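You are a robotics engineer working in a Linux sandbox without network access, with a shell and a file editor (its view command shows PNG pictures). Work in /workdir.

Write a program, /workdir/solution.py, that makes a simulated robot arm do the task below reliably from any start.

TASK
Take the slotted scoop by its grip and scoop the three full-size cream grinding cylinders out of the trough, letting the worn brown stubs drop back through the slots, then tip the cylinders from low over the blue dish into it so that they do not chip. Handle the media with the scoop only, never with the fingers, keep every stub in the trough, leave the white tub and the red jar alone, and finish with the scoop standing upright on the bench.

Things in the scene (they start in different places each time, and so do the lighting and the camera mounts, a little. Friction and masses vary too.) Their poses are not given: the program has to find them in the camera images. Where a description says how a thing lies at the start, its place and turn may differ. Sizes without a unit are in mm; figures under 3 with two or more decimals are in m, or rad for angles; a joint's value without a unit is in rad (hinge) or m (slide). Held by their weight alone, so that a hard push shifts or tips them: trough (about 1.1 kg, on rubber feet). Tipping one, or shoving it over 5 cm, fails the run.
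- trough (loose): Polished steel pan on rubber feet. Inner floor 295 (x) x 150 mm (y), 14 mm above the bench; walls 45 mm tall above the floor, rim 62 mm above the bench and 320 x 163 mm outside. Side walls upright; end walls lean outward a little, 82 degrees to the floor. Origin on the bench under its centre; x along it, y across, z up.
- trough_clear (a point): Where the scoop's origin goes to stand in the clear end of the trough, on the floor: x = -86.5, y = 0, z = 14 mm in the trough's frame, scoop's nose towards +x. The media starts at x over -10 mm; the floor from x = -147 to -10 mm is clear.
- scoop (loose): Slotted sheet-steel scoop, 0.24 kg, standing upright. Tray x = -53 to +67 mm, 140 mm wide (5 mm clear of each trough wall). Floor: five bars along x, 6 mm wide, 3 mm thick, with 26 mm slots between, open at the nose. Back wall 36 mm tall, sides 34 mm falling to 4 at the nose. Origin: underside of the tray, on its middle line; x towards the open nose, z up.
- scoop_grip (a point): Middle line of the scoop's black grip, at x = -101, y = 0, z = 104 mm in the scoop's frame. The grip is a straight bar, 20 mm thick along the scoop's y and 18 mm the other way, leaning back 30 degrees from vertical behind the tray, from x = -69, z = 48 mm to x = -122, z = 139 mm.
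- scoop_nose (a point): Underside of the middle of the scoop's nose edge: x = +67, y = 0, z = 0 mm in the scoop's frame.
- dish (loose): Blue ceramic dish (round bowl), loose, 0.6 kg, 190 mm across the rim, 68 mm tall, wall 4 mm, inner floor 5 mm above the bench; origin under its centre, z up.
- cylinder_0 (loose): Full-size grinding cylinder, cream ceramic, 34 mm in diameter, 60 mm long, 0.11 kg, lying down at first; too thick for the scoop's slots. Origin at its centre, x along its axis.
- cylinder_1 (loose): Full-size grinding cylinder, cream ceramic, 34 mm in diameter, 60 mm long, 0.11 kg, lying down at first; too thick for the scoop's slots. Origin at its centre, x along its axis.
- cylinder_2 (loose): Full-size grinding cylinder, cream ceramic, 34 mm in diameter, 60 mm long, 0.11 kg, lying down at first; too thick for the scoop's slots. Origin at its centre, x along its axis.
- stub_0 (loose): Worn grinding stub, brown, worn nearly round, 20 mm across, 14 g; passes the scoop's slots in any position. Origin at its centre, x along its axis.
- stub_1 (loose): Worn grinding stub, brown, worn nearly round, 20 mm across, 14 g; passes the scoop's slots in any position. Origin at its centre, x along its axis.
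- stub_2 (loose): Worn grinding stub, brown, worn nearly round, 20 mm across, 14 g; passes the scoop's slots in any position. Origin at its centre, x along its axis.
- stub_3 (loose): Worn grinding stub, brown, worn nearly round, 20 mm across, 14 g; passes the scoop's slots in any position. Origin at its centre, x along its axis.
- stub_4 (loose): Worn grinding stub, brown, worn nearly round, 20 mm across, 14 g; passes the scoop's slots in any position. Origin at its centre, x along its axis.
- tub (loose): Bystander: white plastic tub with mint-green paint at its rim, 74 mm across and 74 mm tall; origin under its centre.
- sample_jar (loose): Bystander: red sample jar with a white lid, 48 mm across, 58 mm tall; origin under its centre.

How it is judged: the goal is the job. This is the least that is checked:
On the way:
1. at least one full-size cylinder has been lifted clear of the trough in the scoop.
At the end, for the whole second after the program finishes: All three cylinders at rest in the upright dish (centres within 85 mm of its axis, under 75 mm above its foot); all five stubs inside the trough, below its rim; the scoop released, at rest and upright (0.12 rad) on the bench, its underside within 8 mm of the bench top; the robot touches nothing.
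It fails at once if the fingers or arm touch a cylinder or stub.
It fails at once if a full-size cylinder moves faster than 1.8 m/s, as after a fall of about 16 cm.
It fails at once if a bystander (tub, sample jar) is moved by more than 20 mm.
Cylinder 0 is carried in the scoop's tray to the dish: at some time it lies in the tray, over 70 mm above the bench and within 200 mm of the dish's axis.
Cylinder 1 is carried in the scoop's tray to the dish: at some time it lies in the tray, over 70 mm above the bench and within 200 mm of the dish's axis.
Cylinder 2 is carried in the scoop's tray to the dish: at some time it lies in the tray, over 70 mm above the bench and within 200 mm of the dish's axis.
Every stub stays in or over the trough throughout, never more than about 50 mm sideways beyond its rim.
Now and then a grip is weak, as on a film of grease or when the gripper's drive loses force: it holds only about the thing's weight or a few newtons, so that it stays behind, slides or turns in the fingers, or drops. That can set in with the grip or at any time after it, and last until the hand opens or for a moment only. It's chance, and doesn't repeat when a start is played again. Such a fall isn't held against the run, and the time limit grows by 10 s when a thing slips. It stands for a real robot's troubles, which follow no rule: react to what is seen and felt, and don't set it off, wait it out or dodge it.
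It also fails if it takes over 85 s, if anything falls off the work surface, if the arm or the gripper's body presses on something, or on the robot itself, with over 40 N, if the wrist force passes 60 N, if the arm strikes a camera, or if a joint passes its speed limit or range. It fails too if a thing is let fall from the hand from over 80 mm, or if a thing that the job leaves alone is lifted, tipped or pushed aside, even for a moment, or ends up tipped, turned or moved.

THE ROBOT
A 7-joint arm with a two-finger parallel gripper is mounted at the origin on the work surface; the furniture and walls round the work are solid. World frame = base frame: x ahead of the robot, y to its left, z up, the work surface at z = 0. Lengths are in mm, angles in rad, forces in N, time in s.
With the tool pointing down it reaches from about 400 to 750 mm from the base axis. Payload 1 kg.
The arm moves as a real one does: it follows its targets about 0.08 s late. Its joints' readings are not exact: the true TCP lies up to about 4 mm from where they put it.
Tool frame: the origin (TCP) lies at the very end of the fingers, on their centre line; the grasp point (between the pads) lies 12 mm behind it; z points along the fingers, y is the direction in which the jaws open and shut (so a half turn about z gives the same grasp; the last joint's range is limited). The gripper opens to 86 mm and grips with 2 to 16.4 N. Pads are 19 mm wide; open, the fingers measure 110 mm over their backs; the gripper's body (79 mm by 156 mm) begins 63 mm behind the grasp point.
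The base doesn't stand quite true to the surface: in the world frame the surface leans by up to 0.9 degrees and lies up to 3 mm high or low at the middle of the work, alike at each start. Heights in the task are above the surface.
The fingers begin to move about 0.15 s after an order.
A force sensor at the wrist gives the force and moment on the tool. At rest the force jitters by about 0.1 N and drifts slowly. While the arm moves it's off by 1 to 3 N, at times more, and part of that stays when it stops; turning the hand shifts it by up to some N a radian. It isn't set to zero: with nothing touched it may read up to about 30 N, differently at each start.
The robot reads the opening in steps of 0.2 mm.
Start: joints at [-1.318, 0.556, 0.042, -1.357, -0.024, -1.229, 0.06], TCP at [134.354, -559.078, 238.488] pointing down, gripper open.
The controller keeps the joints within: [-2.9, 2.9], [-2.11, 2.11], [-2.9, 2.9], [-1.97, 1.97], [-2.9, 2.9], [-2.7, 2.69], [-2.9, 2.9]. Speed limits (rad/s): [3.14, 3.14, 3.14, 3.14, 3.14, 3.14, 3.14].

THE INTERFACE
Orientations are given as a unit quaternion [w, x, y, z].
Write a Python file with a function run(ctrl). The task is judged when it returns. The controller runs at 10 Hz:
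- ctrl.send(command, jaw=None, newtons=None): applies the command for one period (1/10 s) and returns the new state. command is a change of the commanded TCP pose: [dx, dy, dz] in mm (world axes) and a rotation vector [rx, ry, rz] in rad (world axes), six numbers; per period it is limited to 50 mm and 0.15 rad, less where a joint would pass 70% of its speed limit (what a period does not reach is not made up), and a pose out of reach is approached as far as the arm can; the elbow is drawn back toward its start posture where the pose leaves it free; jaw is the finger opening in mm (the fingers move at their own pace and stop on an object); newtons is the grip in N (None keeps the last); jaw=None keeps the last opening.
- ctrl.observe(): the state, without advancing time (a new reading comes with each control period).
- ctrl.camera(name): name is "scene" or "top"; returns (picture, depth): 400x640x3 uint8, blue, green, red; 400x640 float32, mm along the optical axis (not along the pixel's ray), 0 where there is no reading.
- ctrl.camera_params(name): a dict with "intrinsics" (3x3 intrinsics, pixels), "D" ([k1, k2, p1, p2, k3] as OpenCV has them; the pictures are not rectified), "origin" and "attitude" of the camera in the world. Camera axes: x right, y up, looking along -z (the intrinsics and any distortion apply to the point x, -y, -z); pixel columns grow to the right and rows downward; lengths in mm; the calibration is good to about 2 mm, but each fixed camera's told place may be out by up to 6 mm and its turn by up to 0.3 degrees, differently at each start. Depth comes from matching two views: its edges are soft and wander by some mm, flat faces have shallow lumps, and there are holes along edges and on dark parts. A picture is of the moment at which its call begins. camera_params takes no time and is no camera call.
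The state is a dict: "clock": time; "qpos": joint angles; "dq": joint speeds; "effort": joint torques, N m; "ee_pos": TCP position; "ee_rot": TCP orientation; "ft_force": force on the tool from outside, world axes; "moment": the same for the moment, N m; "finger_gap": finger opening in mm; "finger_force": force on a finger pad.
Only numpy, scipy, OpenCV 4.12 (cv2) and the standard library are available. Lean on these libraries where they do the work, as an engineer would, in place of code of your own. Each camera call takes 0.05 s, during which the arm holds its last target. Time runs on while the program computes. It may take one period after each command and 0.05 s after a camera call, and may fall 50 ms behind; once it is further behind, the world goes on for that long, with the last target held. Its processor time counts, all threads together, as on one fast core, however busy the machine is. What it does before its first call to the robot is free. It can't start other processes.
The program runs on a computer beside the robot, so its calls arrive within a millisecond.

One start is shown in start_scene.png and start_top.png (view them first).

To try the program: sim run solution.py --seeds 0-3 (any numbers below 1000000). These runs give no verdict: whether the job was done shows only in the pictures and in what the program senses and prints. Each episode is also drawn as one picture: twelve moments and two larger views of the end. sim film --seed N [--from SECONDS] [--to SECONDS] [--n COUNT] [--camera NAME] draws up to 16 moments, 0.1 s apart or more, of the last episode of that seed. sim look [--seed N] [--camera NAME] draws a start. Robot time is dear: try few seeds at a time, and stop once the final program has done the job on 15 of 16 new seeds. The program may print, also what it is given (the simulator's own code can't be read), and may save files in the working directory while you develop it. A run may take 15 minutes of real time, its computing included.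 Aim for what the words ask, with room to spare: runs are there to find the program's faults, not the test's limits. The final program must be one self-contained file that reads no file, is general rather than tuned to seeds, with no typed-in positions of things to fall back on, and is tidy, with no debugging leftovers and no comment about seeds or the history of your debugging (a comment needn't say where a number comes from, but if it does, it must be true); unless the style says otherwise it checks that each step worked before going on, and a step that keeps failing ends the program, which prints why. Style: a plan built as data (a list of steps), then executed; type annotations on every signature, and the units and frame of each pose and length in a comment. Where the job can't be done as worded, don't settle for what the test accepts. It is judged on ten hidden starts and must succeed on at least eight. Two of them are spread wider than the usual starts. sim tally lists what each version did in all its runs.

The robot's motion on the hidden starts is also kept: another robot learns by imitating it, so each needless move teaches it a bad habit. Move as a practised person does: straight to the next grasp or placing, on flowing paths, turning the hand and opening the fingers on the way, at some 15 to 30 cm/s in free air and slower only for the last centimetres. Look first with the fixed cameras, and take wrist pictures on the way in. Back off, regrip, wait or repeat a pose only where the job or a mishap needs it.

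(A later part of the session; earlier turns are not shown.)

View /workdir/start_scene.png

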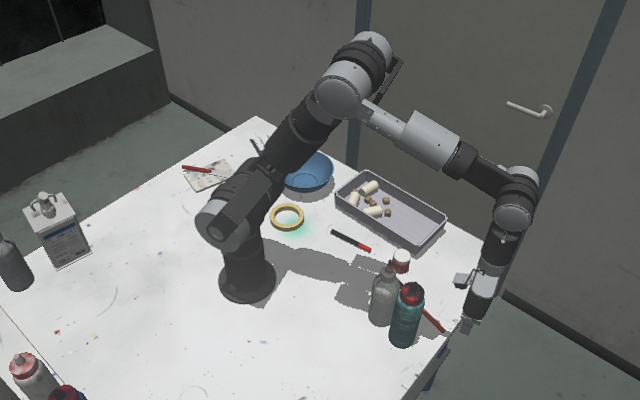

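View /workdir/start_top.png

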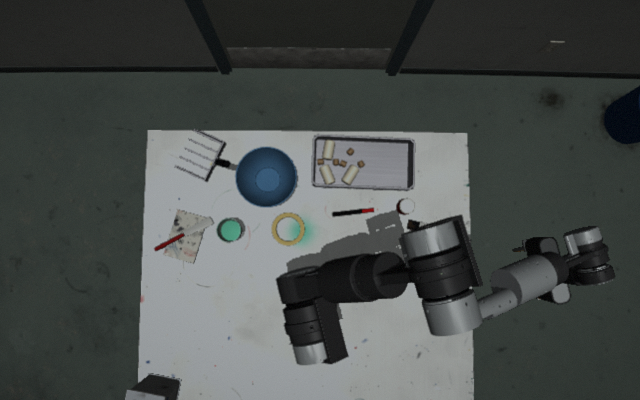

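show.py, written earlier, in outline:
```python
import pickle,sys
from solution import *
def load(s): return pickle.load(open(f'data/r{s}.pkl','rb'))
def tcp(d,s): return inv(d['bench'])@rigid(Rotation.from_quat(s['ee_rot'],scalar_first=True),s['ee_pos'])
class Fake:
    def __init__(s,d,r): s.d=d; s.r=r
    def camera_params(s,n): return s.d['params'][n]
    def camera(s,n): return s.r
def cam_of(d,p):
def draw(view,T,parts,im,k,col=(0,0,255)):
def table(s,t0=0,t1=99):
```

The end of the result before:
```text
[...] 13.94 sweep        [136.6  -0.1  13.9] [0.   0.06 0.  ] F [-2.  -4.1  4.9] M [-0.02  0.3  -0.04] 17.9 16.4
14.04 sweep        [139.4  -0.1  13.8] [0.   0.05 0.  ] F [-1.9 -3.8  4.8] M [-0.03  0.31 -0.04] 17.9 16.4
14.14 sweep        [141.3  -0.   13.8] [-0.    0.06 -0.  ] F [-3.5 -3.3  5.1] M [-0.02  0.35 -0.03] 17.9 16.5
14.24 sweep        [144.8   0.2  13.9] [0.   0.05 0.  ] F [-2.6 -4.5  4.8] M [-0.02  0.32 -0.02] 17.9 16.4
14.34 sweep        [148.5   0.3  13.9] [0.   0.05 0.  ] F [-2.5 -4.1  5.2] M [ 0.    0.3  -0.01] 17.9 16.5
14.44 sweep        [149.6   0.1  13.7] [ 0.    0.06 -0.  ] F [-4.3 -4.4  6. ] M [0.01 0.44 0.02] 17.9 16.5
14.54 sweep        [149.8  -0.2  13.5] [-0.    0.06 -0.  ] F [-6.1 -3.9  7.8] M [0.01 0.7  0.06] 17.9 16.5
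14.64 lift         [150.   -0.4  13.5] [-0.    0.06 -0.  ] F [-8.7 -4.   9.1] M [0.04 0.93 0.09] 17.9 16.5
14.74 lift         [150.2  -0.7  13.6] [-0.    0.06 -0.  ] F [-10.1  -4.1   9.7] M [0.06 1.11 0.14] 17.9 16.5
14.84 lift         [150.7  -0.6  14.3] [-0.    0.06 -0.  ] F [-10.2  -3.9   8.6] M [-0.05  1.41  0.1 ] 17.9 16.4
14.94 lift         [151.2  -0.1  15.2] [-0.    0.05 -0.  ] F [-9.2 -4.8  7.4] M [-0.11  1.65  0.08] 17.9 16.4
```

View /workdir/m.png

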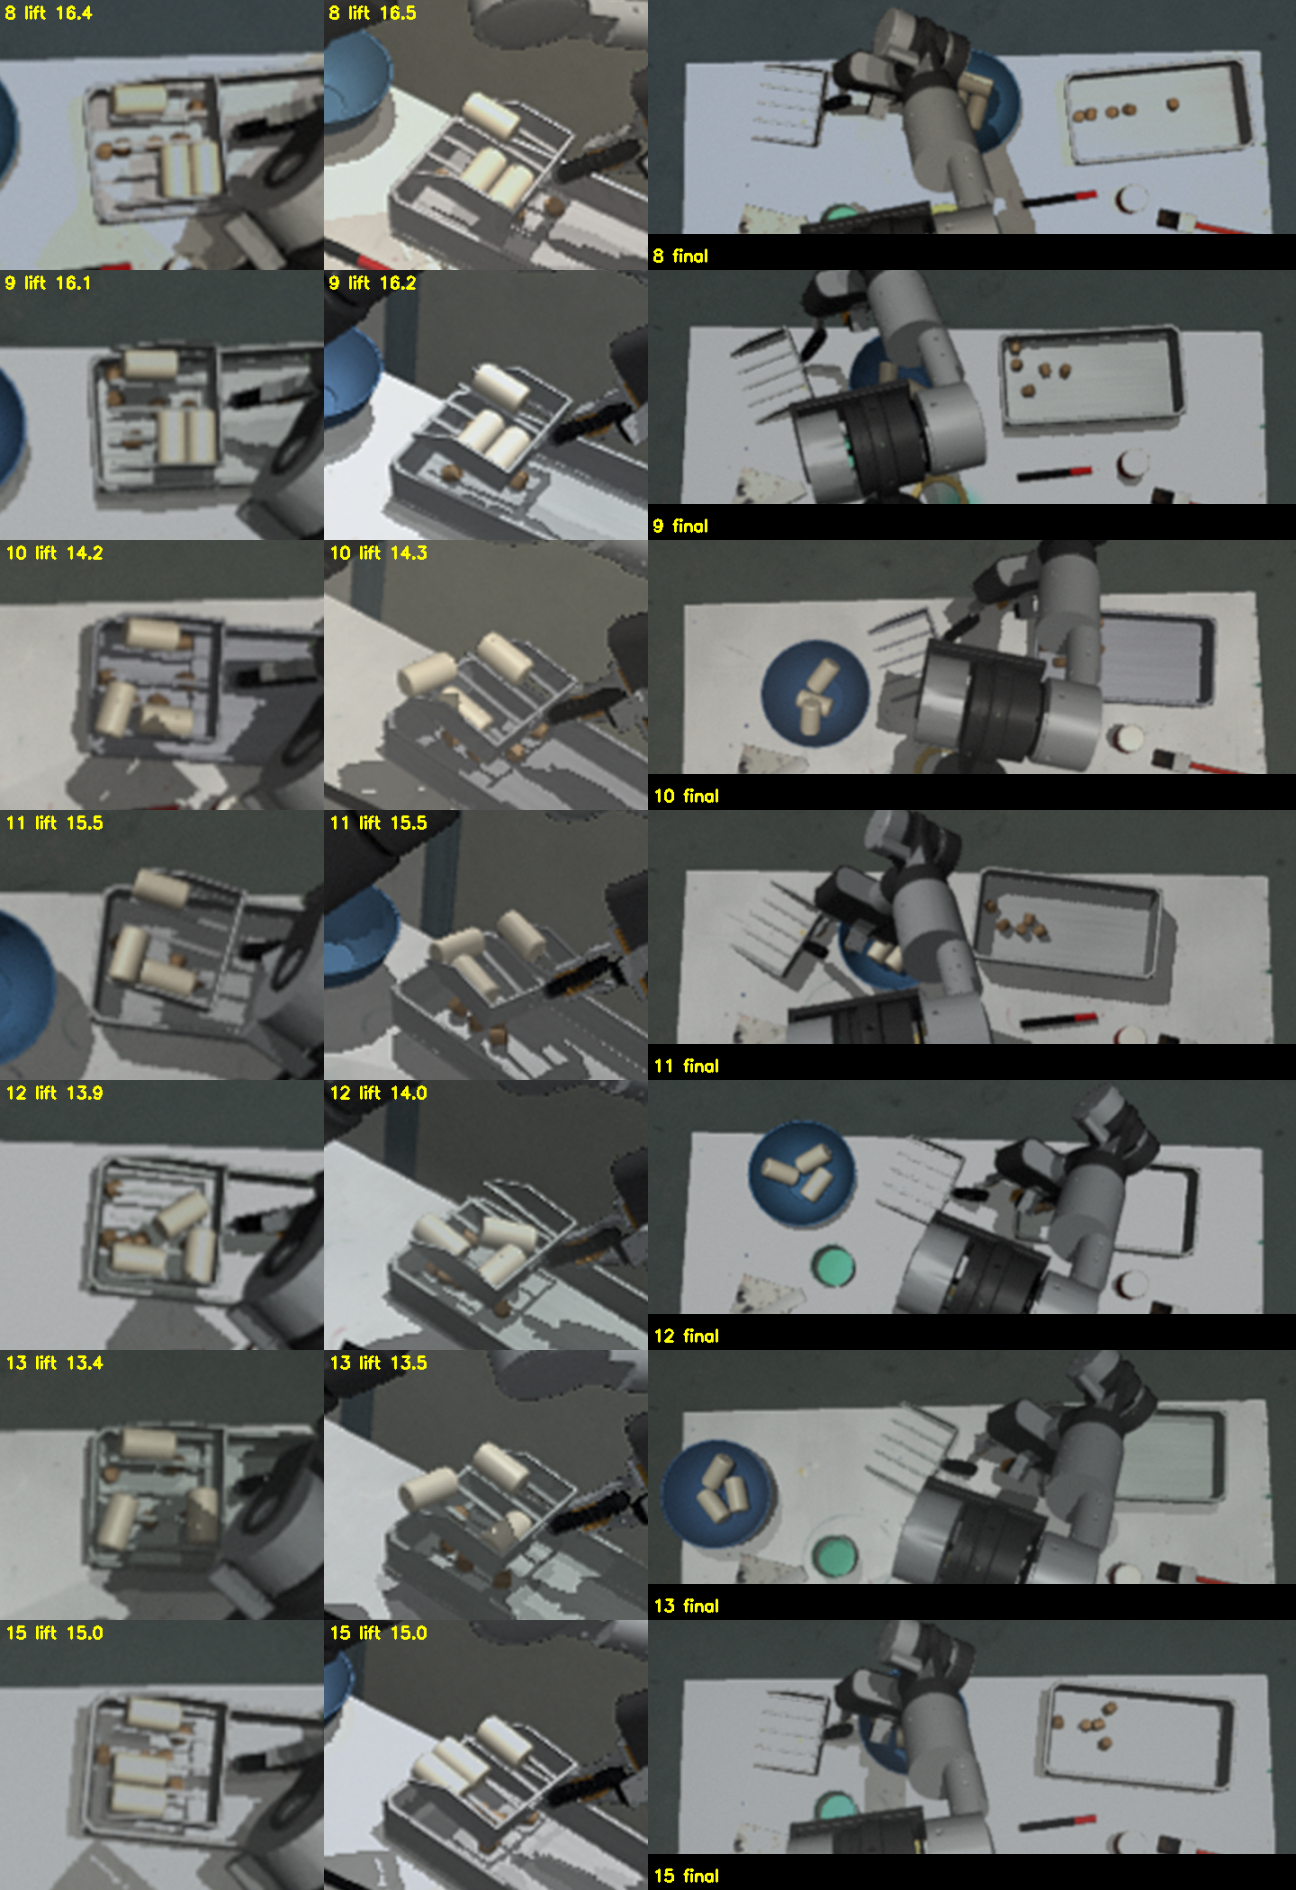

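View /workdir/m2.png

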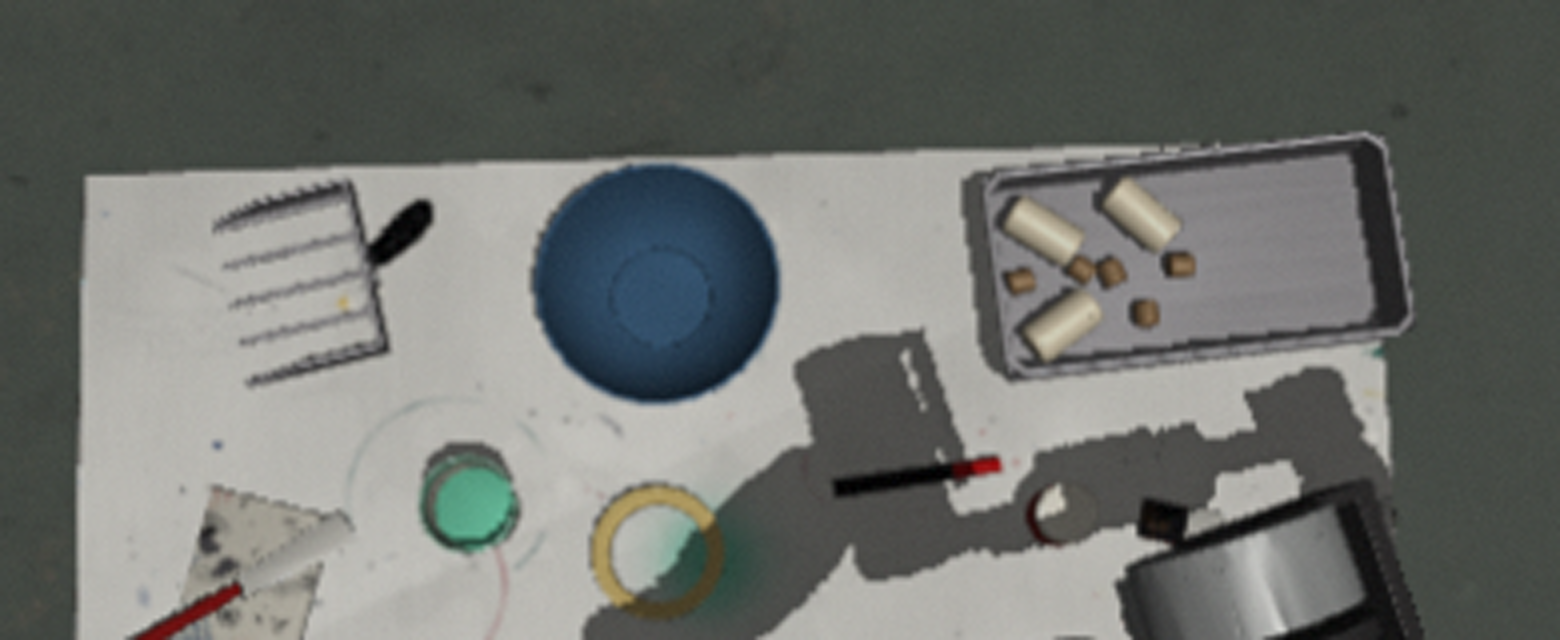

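```bash
cd /workdir; python3 -c "
from show import *
table(11,5,16)
sheet([11],cols=4,overlay=True)
d=load(11); print(d['log'][-1][3]['grip'],d['log'][-1][3]['scoop'],d['log'][-1][3]['trough'])"; sim film --seed 11 --from 9.5 --to 15.5 --n 12; sim tally
```

View /workdir/m.png

```text
5.07 grasp        [541.3  45.5  53.5] [-0.25 -0.01 -0.01] F [ 1.2  4.8 -3.7] M [-0.14  0.33  0.02] 45.9 0.0
5.17 grasp        [548.9  49.4  42.3] [-0.25 -0.01 -0.01] F [ 2.4  2.6 -3.7] M [-0.13  0.32  0.03] 45.9 0.0
5.27 grasp        [555.1  53.3  30.6] [-0.25 -0.01 -0.  ] F [ 1.2  2.2 -3.3] M [-0.13  0.31  0.02] 45.9 0.0
5.37 grasp        [559.4  56.9  19.2] [-0.26 -0.    0.  ] F [ 2.3  3.  -4.2] M [-0.14  0.32  0.02] 45.9 0.0
5.47 grasp        [563.9  60.1  10.4] [-0.26 -0.    0.01] F [ 2.2  3.  -5.4] M [-0.13  0.32  0.02] 45.9 0.0
5.57 grasp        [567.3  62.3   3.9] [-0.26 -0.    0.01] F [ 2.   2.5 -4.4] M [-0.14  0.33  0.03] 45.9 0.0
5.67 grasp        [569.6  63.5   0.2] [-0.26  0.    0.01] F [ 1.7  3.  -5. ] M [-0.14  0.3   0.02] 45.9 0.0
5.77 grasp        [570.4  64.1  -1.3] [-0.26  0.    0.  ] F [ 1.   2.6 -4.3] M [-0.15  0.31  0.01] 45.9 0.0
5.87 grasp        [570.2  64.3  -1.7] [-0.26  0.    0.  ] F [ 1.2  2.4 -3.9] M [-0.14  0.31  0.01] 45.9 0.0
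5.97 grasp        [569.6  64.4  -2.3] [-0.26  0.    0.  ] F [ 1.3  2.5 -4.3] M [-0.15  0.32  0.02] 42.0 0.0
6.07 grasp        [570.1  65.2  -1.7] [-0.26  0.    0.  ] F [ 1.9  3.  -3.1] M [-0.09  0.2   0.03] 26.3 0.2
6.17 grasp        [571.7  64.1  -0.1] [-0.26 -0.    0.  ] F [ 2.   3.1 -2.7] M [-0.03  0.14  0.08] 17.9 15.9
6.27 grasp        [571.5  63.6  -0.1] [-0.26 -0.    0.  ] F [ 2.1  3.5 -3.7] M [-0.04  0.2   0.1 ] 17.9 15.9
6.37 enter        [571.1  62.7  -0.1] [-0.26  0.    0.  ] F [ 1.8  3.3 -4.3] M [-0.1   0.31  0.06] 17.9 15.9
6.47 enter        [570.5  62.7   0. ] [-0.26  0.    0.  ] F [ 2.   2.9 -5.8] M [-0.2   0.45 -0.  ] 17.9 15.9
6.57 enter        [569.5  64.5   2.9] [-0.26  0.    0.01] F [ 1.1  3.4 -7.6] M [-0.17  0.83  0.05] 17.7 16.3
6.67 enter        [570.8  63.8  14.5] [-0.26  0.    0.  ] F [ 2.2  3.3 -7.5] M [-0.2   0.7   0.01] 17.7 16.3
6.77 enter        [572.6  62.3  31.3] [-0.26 -0.    0.  ] F [ 2.7  2.8 -6.7] M [-0.18  0.67  0.02] 17.7 16.3
6.87 enter        [573.   62.4  49.3] [-0.26 -0.    0.  ] F [ 2.4  2.3 -6.9] M [-0.18  0.64  0.02] 17.7 16.3
6.97 enter        [571.3  62.8  67.2] [-0.25 -0.   -0.  ] F [ 1.4  0.7 -5.9] M [-0.16  0.58  0.02] 17.7 16.3
7.07 enter        [565.8  63.4  82.1] [-0.25 -0.   -0.  ] F [ 2.6  3.2 -5.7] M [-0.19  0.57 -0.  ] 17.7 16.3
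7.17 enter        [553.5  64.   91.3] [-0.24  0.   -0.  ] F [ 3.3  4.8 -5.6] M [-0.1   0.5   0.06] 17.7 16.3
7.27 enter        [531.6  60.4  94.1] [-0.23  0.01 -0.  ] F [ 3.8  1.4 -7.1] M [-0.19  0.6   0.01] 17.7 16.3
7.37 enter        [506.3  57.   94.1] [-0.22  0.01 -0.  ] F [ 3.   3.2 -9.2] M [-0.19  0.63  0.03] 17.7 16.3
7.47 enter        [479.9  53.2  94.6] [-0.21  0.02 -0.01] F [ 1.4  3.6 -6.7] M [-0.2   0.65  0.03] 17.7 16.3
7.57 enter        [454.1  49.   96.1] [-0.2   0.03 -0.01] F [ 1.7  3.9 -6.3] M [-0.19  0.63  0.03] 17.7 16.3
7.67 enter        [428.4  45.6  96.2] [-0.19  0.03 -0.01] F [ 3.4  2.8 -5.8] M [-0.21  0.62  0.03] 17.7 16.3
7.77 enter        [402.4  42.8  95.5] [-0.18  0.04 -0.01] F [ 0.2  2.7 -5.1] M [-0.21  0.6   0.03] 17.7 16.3
7.87 enter        [376.7  39.8  94.9] [-0.17  0.05 -0.01] F [ 0.2  3.5 -5.7] M [-0.23  0.59  0.03] 17.7 16.3
7.97 enter        [350.9  37.   94.2] [-0.16  0.05 -0.01] F [ 4.3  2.9 -5.4] M [-0.23  0.59  0.03] 17.7 16.3
8.07 enter        [325.1  34.1  93.7] [-0.15  0.06 -0.01] F [ 0.1  3.7 -6.1] M [-0.24  0.57  0.03] 17.7 16.3
8.17 enter        [299.4  31.3  93.1] [-0.14  0.07 -0.01] F [ 1.8  1.5 -6.4] M [-0.25  0.56  0.03] 17.7 16.3
8.27 enter        [273.6  28.5  92.6] [-0.13  0.07 -0.01] F [ 0.6  2.3 -6.4] M [-0.26  0.55  0.03] 17.7 16.3
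8.37 enter        [247.9  25.7  92.1] [-0.12  0.08 -0.01] F [ 0.4  3.2 -5.4] M [-0.27  0.54  0.04] 17.7 16.3
8.47 enter        [222.2  22.9  91.6] [-0.1   0.09 -0.01] F [ 2.5  2.  -6.4] M [-0.28  0.54  0.04] 17.7 16.3
8.57 enter        [196.4  20.2  91.2] [-0.09  0.09 -0.01] F [ 0.3  1.9 -6.4] M [-0.27  0.53  0.04] 17.7 16.3
8.67 enter        [170.5  17.5  90.8] [-0.08  0.1  -0.01] F [ 2.   1.9 -4.5] M [-0.3   0.5   0.03] 17.7 16.3
8.77 enter        [143.8  14.9  90.2] [-0.07  0.11 -0.01] F [ 2.4  3.2 -5.4] M [-0.3   0.5   0.04] 17.7 16.3
8.87 enter        [116.5  12.6  89.5] [-0.07  0.12 -0.01] F [ 1.6  0.6 -4.8] M [-0.3   0.49  0.03] 17.7 16.3
8.97 enter        [90.2 10.3 89.1] [-0.05  0.13 -0.  ] F [ 1.5  3.2 -7.1] M [-0.3   0.5   0.05] 17.7 16.3
9.07 enter        [65.3  7.6 88.9] [-0.04  0.13 -0.  ] F [ 1.7  3.2 -4.9] M [-0.32  0.46  0.03] 17.7 16.3
9.17 enter        [39.9  4.9 88.5] [-0.03  0.14 -0.  ] F [ 0.6  1.9 -6. ] M [-0.33  0.47  0.04] 17.7 16.3
9.27 enter        [15.8  2.4 87.4] [-0.02  0.14 -0.  ] F [ 0.4  3.1 -6.4] M [-0.34  0.51  0.05] 17.7 16.3
9.37 enter        [-3.8  0.4 84.9] [-0.01  0.15 -0.  ] F [ 1.5  3.2 -7.5] M [-0.35  0.54  0.06] 17.7 16.3
9.47 enter        [-16.1  -0.4  80.9] [-0.01  0.15 -0.  ] F [ 1.4  2.  -7.4] M [-0.36  0.54  0.07] 17.7 16.3
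9.57 enter        [-20.3   0.4  75.7] [-0.    0.15  0.  ] F [ 1.1  2.1 -6.5] M [-0.4   0.54  0.04] 17.7 16.3
9.67 enter        [-20.8   0.5  70.5] [0.   0.15 0.  ] F [ 2.4  2.3 -7. ] M [-0.27  0.45  0.09] 17.7 16.3
9.77 enter        [-22.2  -2.1  65.7] [ 0.    0.15 -0.  ] F [ 2.1  1.6 -5.6] M [-0.43  0.45  0.01] 17.7 16.3
9.87 enter        [-21.3  -0.1  60.8] [0.   0.15 0.  ] F [ 2.4  2.9 -5.1] M [-0.32  0.44  0.05] 17.7 16.3
9.97 enter        [-20.3   0.7  55.9] [0.   0.15 0.  ] F [ 2.6  2.9 -5.9] M [-0.34  0.44  0.05] 17.7 16.3
10.07 enter        [-19.3   1.1  51.3] [0.   0.15 0.  ] F [ 2.1  2.  -5.3] M [-0.36  0.43  0.03] 17.7 16.3
10.17 enter        [-18.8   1.3  46.6] [0.   0.15 0.  ] F [ 2.1  2.3 -5. ] M [-0.33  0.43  0.04] 17.7 16.3
10.27 enter        [-18.1   0.9  41.2] [0.   0.15 0.  ] F [ 2.   1.5 -5.6] M [-0.35  0.43  0.03] 17.7 16.3
10.37 enter        [-18.1   1.   35.5] [-0.    0.15  0.  ] F [ 2.2  2.9 -6.9] M [-0.34  0.46  0.04] 17.7 16.3
10.47 enter        [-17.8   0.9  30. ] [-0.    0.15  0.  ] F [ 3.2  1.9 -6.4] M [-0.35  0.44  0.04] 17.7 16.3
10.57 enter        [-17.    0.7  25.2] [-0.    0.15  0.  ] F [ 2.4  2.  -6.6] M [-0.34  0.44  0.04] 17.7 16.3
10.67 enter        [-15.7   0.2  21.6] [0.   0.15 0.  ] F [ 2.4  2.6 -5.7] M [-0.36  0.43  0.02] 17.7 16.3
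10.77 enter        [-15.4   0.1  19. ] [0.   0.15 0.  ] F [ 2.1  2.4 -6.4] M [-0.34  0.44  0.04] 17.7 16.3
10.87 enter        [-15.6  -0.   16.9] [0.   0.15 0.  ] F [ 2.3  2.6 -6. ] M [-0.34  0.43  0.04] 17.7 16.3
10.97 enter        [-15.6  -0.   15. ] [0.   0.15 0.  ] F [ 2.2  2.  -5.6] M [-0.34  0.42  0.05] 17.7 16.3
11.07 enter        [-15.3   0.2  13.6] [0.   0.15 0.  ] F [ 1.7  2.7 -4.1] M [-0.26  0.2   0.05] 17.7 16.4
11.17 sweep        [-14.9   0.7  13.2] [0.   0.15 0.  ] F [ 2.4  2.7 -4.1] M [-0.24  0.08  0.03] 17.7 16.4
11.27 sweep        [-14.4   1.2  13.1] [0.   0.15 0.  ] F [ 1.1  1.7 -3.5] M [-0.22  0.1   0.04] 17.7 16.4
11.37 sweep        [-11.5   3.1  11.6] [0.   0.15 0.01] F [ 0.8  2.5 -2.3] M [-0.14 -0.07  0.07] 17.9 16.7
11.47 sweep        [-3.9  3.3 11.6] [0.   0.14 0.01] F [ 1.8  2.8 -3. ] M [-0.08 -0.09  0.12] 17.9 16.7
11.57 sweep        [ 5.7  0.5 12.9] [0.   0.14 0.  ] F [ 1.9  2.8 -3.8] M [-0.18  0.07  0.1 ] 17.7 16.5
11.67 sweep        [15.7 -1.3 14. ] [ 0.    0.13 -0.  ] F [ 1.5  2.5 -4.9] M [-0.25  0.2   0.05] 17.7 16.4
11.77 sweep        [24.3 -1.3 14.5] [ 0.    0.13 -0.  ] F [ 2.6  1.7 -4.7] M [-0.25  0.31  0.09] 17.7 16.3
11.87 sweep        [32.4 -1.1 14.7] [-0.    0.12 -0.  ] F [ 1.4  2.9 -3.8] M [-0.25  0.43  0.09] 17.7 16.3
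11.97 sweep        [40.9 -1.  14.9] [-0.    0.11 -0.  ] F [ 2.2  3.2 -4.2] M [-0.29  0.41  0.07] 17.7 16.3
12.07 sweep        [50.3 -0.7 14.9] [ 0.    0.11 -0.  ] F [ 1.8  2.7 -4.7] M [-0.28  0.43  0.09] 17.7 16.3
12.17 sweep        [59.  -0.7 14.8] [ 0.   0.1 -0. ] F [ 2.1  2.9 -4.5] M [-0.3   0.45  0.08] 17.7 16.3
12.27 sweep        [68.1 -0.4 14.7] [ 0.   0.1 -0. ] F [ 0.9  1.7 -4.1] M [-0.28  0.44  0.06] 17.7 16.3
12.37 sweep        [77.9 -0.4 14.6] [ 0.    0.09 -0.  ] F [ 1.2  2.3 -4.2] M [-0.32  0.39  0.04] 17.7 16.3
12.47 sweep        [86.9  0.2 14.5] [ 0.    0.08 -0.  ] F [ 1.7  2.5 -5.3] M [-0.28  0.37  0.07] 17.7 16.3
12.57 sweep        [95.4  0.4 14.4] [0.   0.08 0.  ] F [ 0.5  2.9 -5. ] M [-0.27  0.35  0.09] 17.7 16.4
12.67 sweep        [103.9   0.1  14.3] [ 0.    0.07 -0.  ] F [ 0.9  3.5 -6. ] M [-0.26  0.34  0.08] 17.7 16.4
12.77 sweep        [111.5   0.3  14.1] [0.   0.07 0.  ] F [ 0.3  2.1 -4.4] M [-0.2   0.42  0.15] 17.7 16.4
12.87 sweep        [119.    0.1  14.1] [-0.    0.06  0.  ] F [ 1.3  2.4 -4. ] M [-0.21  0.38  0.13] 17.7 16.4
12.97 sweep        [125.9  -0.   14.2] [0.   0.06 0.  ] F [ 1.3  2.3 -4.7] M [-0.23  0.33  0.1 ] 17.7 16.4
13.07 sweep        [129.3  -0.1  14. ] [ 0.    0.06 -0.  ] F [ 0.3  3.1 -3.5] M [-0.2   0.39  0.16] 17.7 16.4
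13.17 sweep        [132.   -0.2  13.9] [-0.    0.06 -0.  ] F [ 0.4  2.4 -3.1] M [-0.2   0.39  0.16] 17.7 16.4
13.27 sweep        [135.6  -0.1  13.9] [-0.    0.06 -0.  ] F [ 0.   2.8 -3.4] M [-0.21  0.39  0.14] 17.7 16.4
13.37 sweep        [139.   -0.1  13.9] [-0.    0.06 -0.  ] F [ 0.4  2.3 -4.3] M [-0.22  0.39  0.14] 17.7 16.4
13.47 sweep        [141.8  -0.1  13.9] [-0.    0.06 -0.  ] F [ 0.7  2.7 -4.1] M [-0.22  0.4   0.14] 17.7 16.4
13.57 sweep        [144.8   0.   13.9] [-0.    0.05  0.  ] F [-0.3  2.9 -3.7] M [-0.2   0.42  0.14] 17.7 16.4
13.67 sweep        [145.8  -0.2  13.7] [ 0.    0.06 -0.  ] F [-2.5  2.2 -2.5] M [-0.15  0.63  0.29] 17.7 16.4
13.77 sweep        [146.   -0.4  13.5] [-0.    0.06 -0.  ] F [-5.2  1.9 -0.4] M [-0.07  0.93  0.49] 17.7 16.4
13.87 lift         [146.4  -0.5  13.7] [-0.    0.06 -0.  ] F [-5.7  1.9  0.1] M [-0.    1.01  0.55] 17.7 16.4
13.97 lift         [146.5  -0.6  14.2] [-0.    0.06 -0.  ] F [-2.3  0.9 -2.8] M [-0.27  0.78  0.27] 17.7 16.3
14.07 lift         [148.2  -0.3  16.9] [ 0.    0.04 -0.  ] F [-1.7  2.9 -2.5] M [-0.23  1.16  0.3 ] 17.7 16.4
14.17 lift         [148.8  -0.2  18.9] [ 0. -0. -0.] F [-1.   3.1 -6. ] M [-0.4   1.04  0.2 ] 17.7 16.5
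14.27 lift         [149.2   0.7  23.3] [ 0.   -0.05  0.  ] F [ 1.5  1.9 -3.5] M [-0.19  0.6   0.11] 17.7 16.6
14.37 lift         [147.6   0.6  28.7] [ 0.  -0.1  0. ] F [ 0.7  2.5 -2.5] M [-0.11  0.15  0.04] 17.7 16.4
14.47 lift         [146.6   0.5  34.1] [-0.   -0.15  0.  ] F [ 2.   3.  -0.1] M [-0.01  0.02  0.06] 17.7 16.4
14.57 lift         [145.7   0.3  39.4] [-0.   -0.19  0.  ] F [0.5 1.8 0.2] M [0.08 0.02 0.07] 17.7 16.4
14.67 lift         [144.7   0.   44.3] [-0.   -0.23  0.  ] F [ 1.2  3.  -1.3] M [-0.05  0.31  0.12] 17.7 16.4
14.77 lift         [144.9  -0.4  49.1] [-0.01 -0.26  0.  ] F [ 2.5  2.7 -8.3] M [-0.42  1.14  0.07] 17.7 16.8
14.87 lift         [145.7  -0.5  58.6] [-0.01 -0.28  0.  ] F [ 4.2  3.4 -9.7] M [-0.56  1.6   0.08] 19.1 17.5
14.97 lift         [145.8   2.3  69.2] [-0.   -0.3   0.01] F [  2.4   2.7 -12.3] M [-0.45  2.05  0.36] 20.1 16.8
15.07 lift         [146.8   1.3  87.4] [ 0.   -0.31  0.  ] F [ 2.5  3.8 -9.7] M [-0.39  1.6   0.24] 19.8 16.4
15.17 lift         [146.7   0.  102.4] [ 0.01 -0.3  -0.  ] F [ 1.4  3.9 -9.2] M [-0.37  1.55  0.21] 19.8 16.6
15.27 lift         [145.1  -1.4 112.9] [ 0.   -0.3  -0.01] F [ 1.4  3.1 -9.4] M [-0.53  1.59  0.02] 19.8 16.6
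15.37 lift         [144.   -1.1 120. ] [ 0.  -0.3 -0. ] F [ 1.6  3.1 -9.3] M [-0.48  1.58  0.01] 20.0 16.5
15.47 lift         [144.   -0.4 122.6] [ 0.  -0.3 -0. ] F [ 1.4  2.8 -9.8] M [-0.49  1.61  0.02] 20.0 16.5
15.67 tip          [144.1  -0.1 123.1] [-0.  -0.3 -0. ] F [  2.    2.2 -10.1] M [-0.49  1.69  0.02] 20.0 16.7
15.77 tip          [146.1  -0.3 123.1] [-0.  -0.3 -0. ] F [ 0.   1.7 -9.3] M [-0.53  1.67 -0.02] 20.0 16.6
15.87 tip          [154.9   4.5 122. ] [-0.01 -0.3  -0.  ] F [ -0.7   2.  -10. ] M [-0.52  1.81  0.03] 20.0 16.8
15.97 tip          [171.7  12.1 122.4] [-0.  -0.3 -0. ] F [  0.9   0.4 -10.4] M [-0.5   1.66 -0.05] 20.0 16.7
[[  0.2   -0.87   0.46 -90.21]
 [ -0.91   0.     0.41  11.39]
 [ -0.35  -0.5   -0.79  83.94]
 [  0.     0.     0.     1.  ]] [[  0.35  -0.94   0.   425.28]
 [  0.94   0.35   0.   372.16]
 [  0.     0.     1.     0.  ]
 [  0.     0.     0.     1.  ]] [[   0.11   -0.99    0.    451.25]
 [   0.99    0.11    0.   -139.88]
 [   0.      0.      1.     -0.38]
 [   0.      0.      0.      1.  ]]
picture: /workdir/pics/part_0_11.png
version 1, probe.py: 8 runs, on seeds 0-7; peak wrist force 0 N, highest fall 0 mm, largest shift of a thing to be left alone 0 mm
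version 2, exp.py: 1 runs, on seeds 0; peak wrist force 5 N, highest fall 0 mm, largest shift of a thing to be left alone 0 mm
version 3, exp.py: 1 runs, on seeds 0; peak wrist force 12 N, highest fall 0 mm, largest shift of a thing to be left alone 0 mm
version 4, dev.py: 11 runs, on seeds 3-5,8-15; peak wrist force 12 N, highest fall 44 mm, largest shift of a thing to be left alone 0 mm
The program as it stands hasn't run.
```

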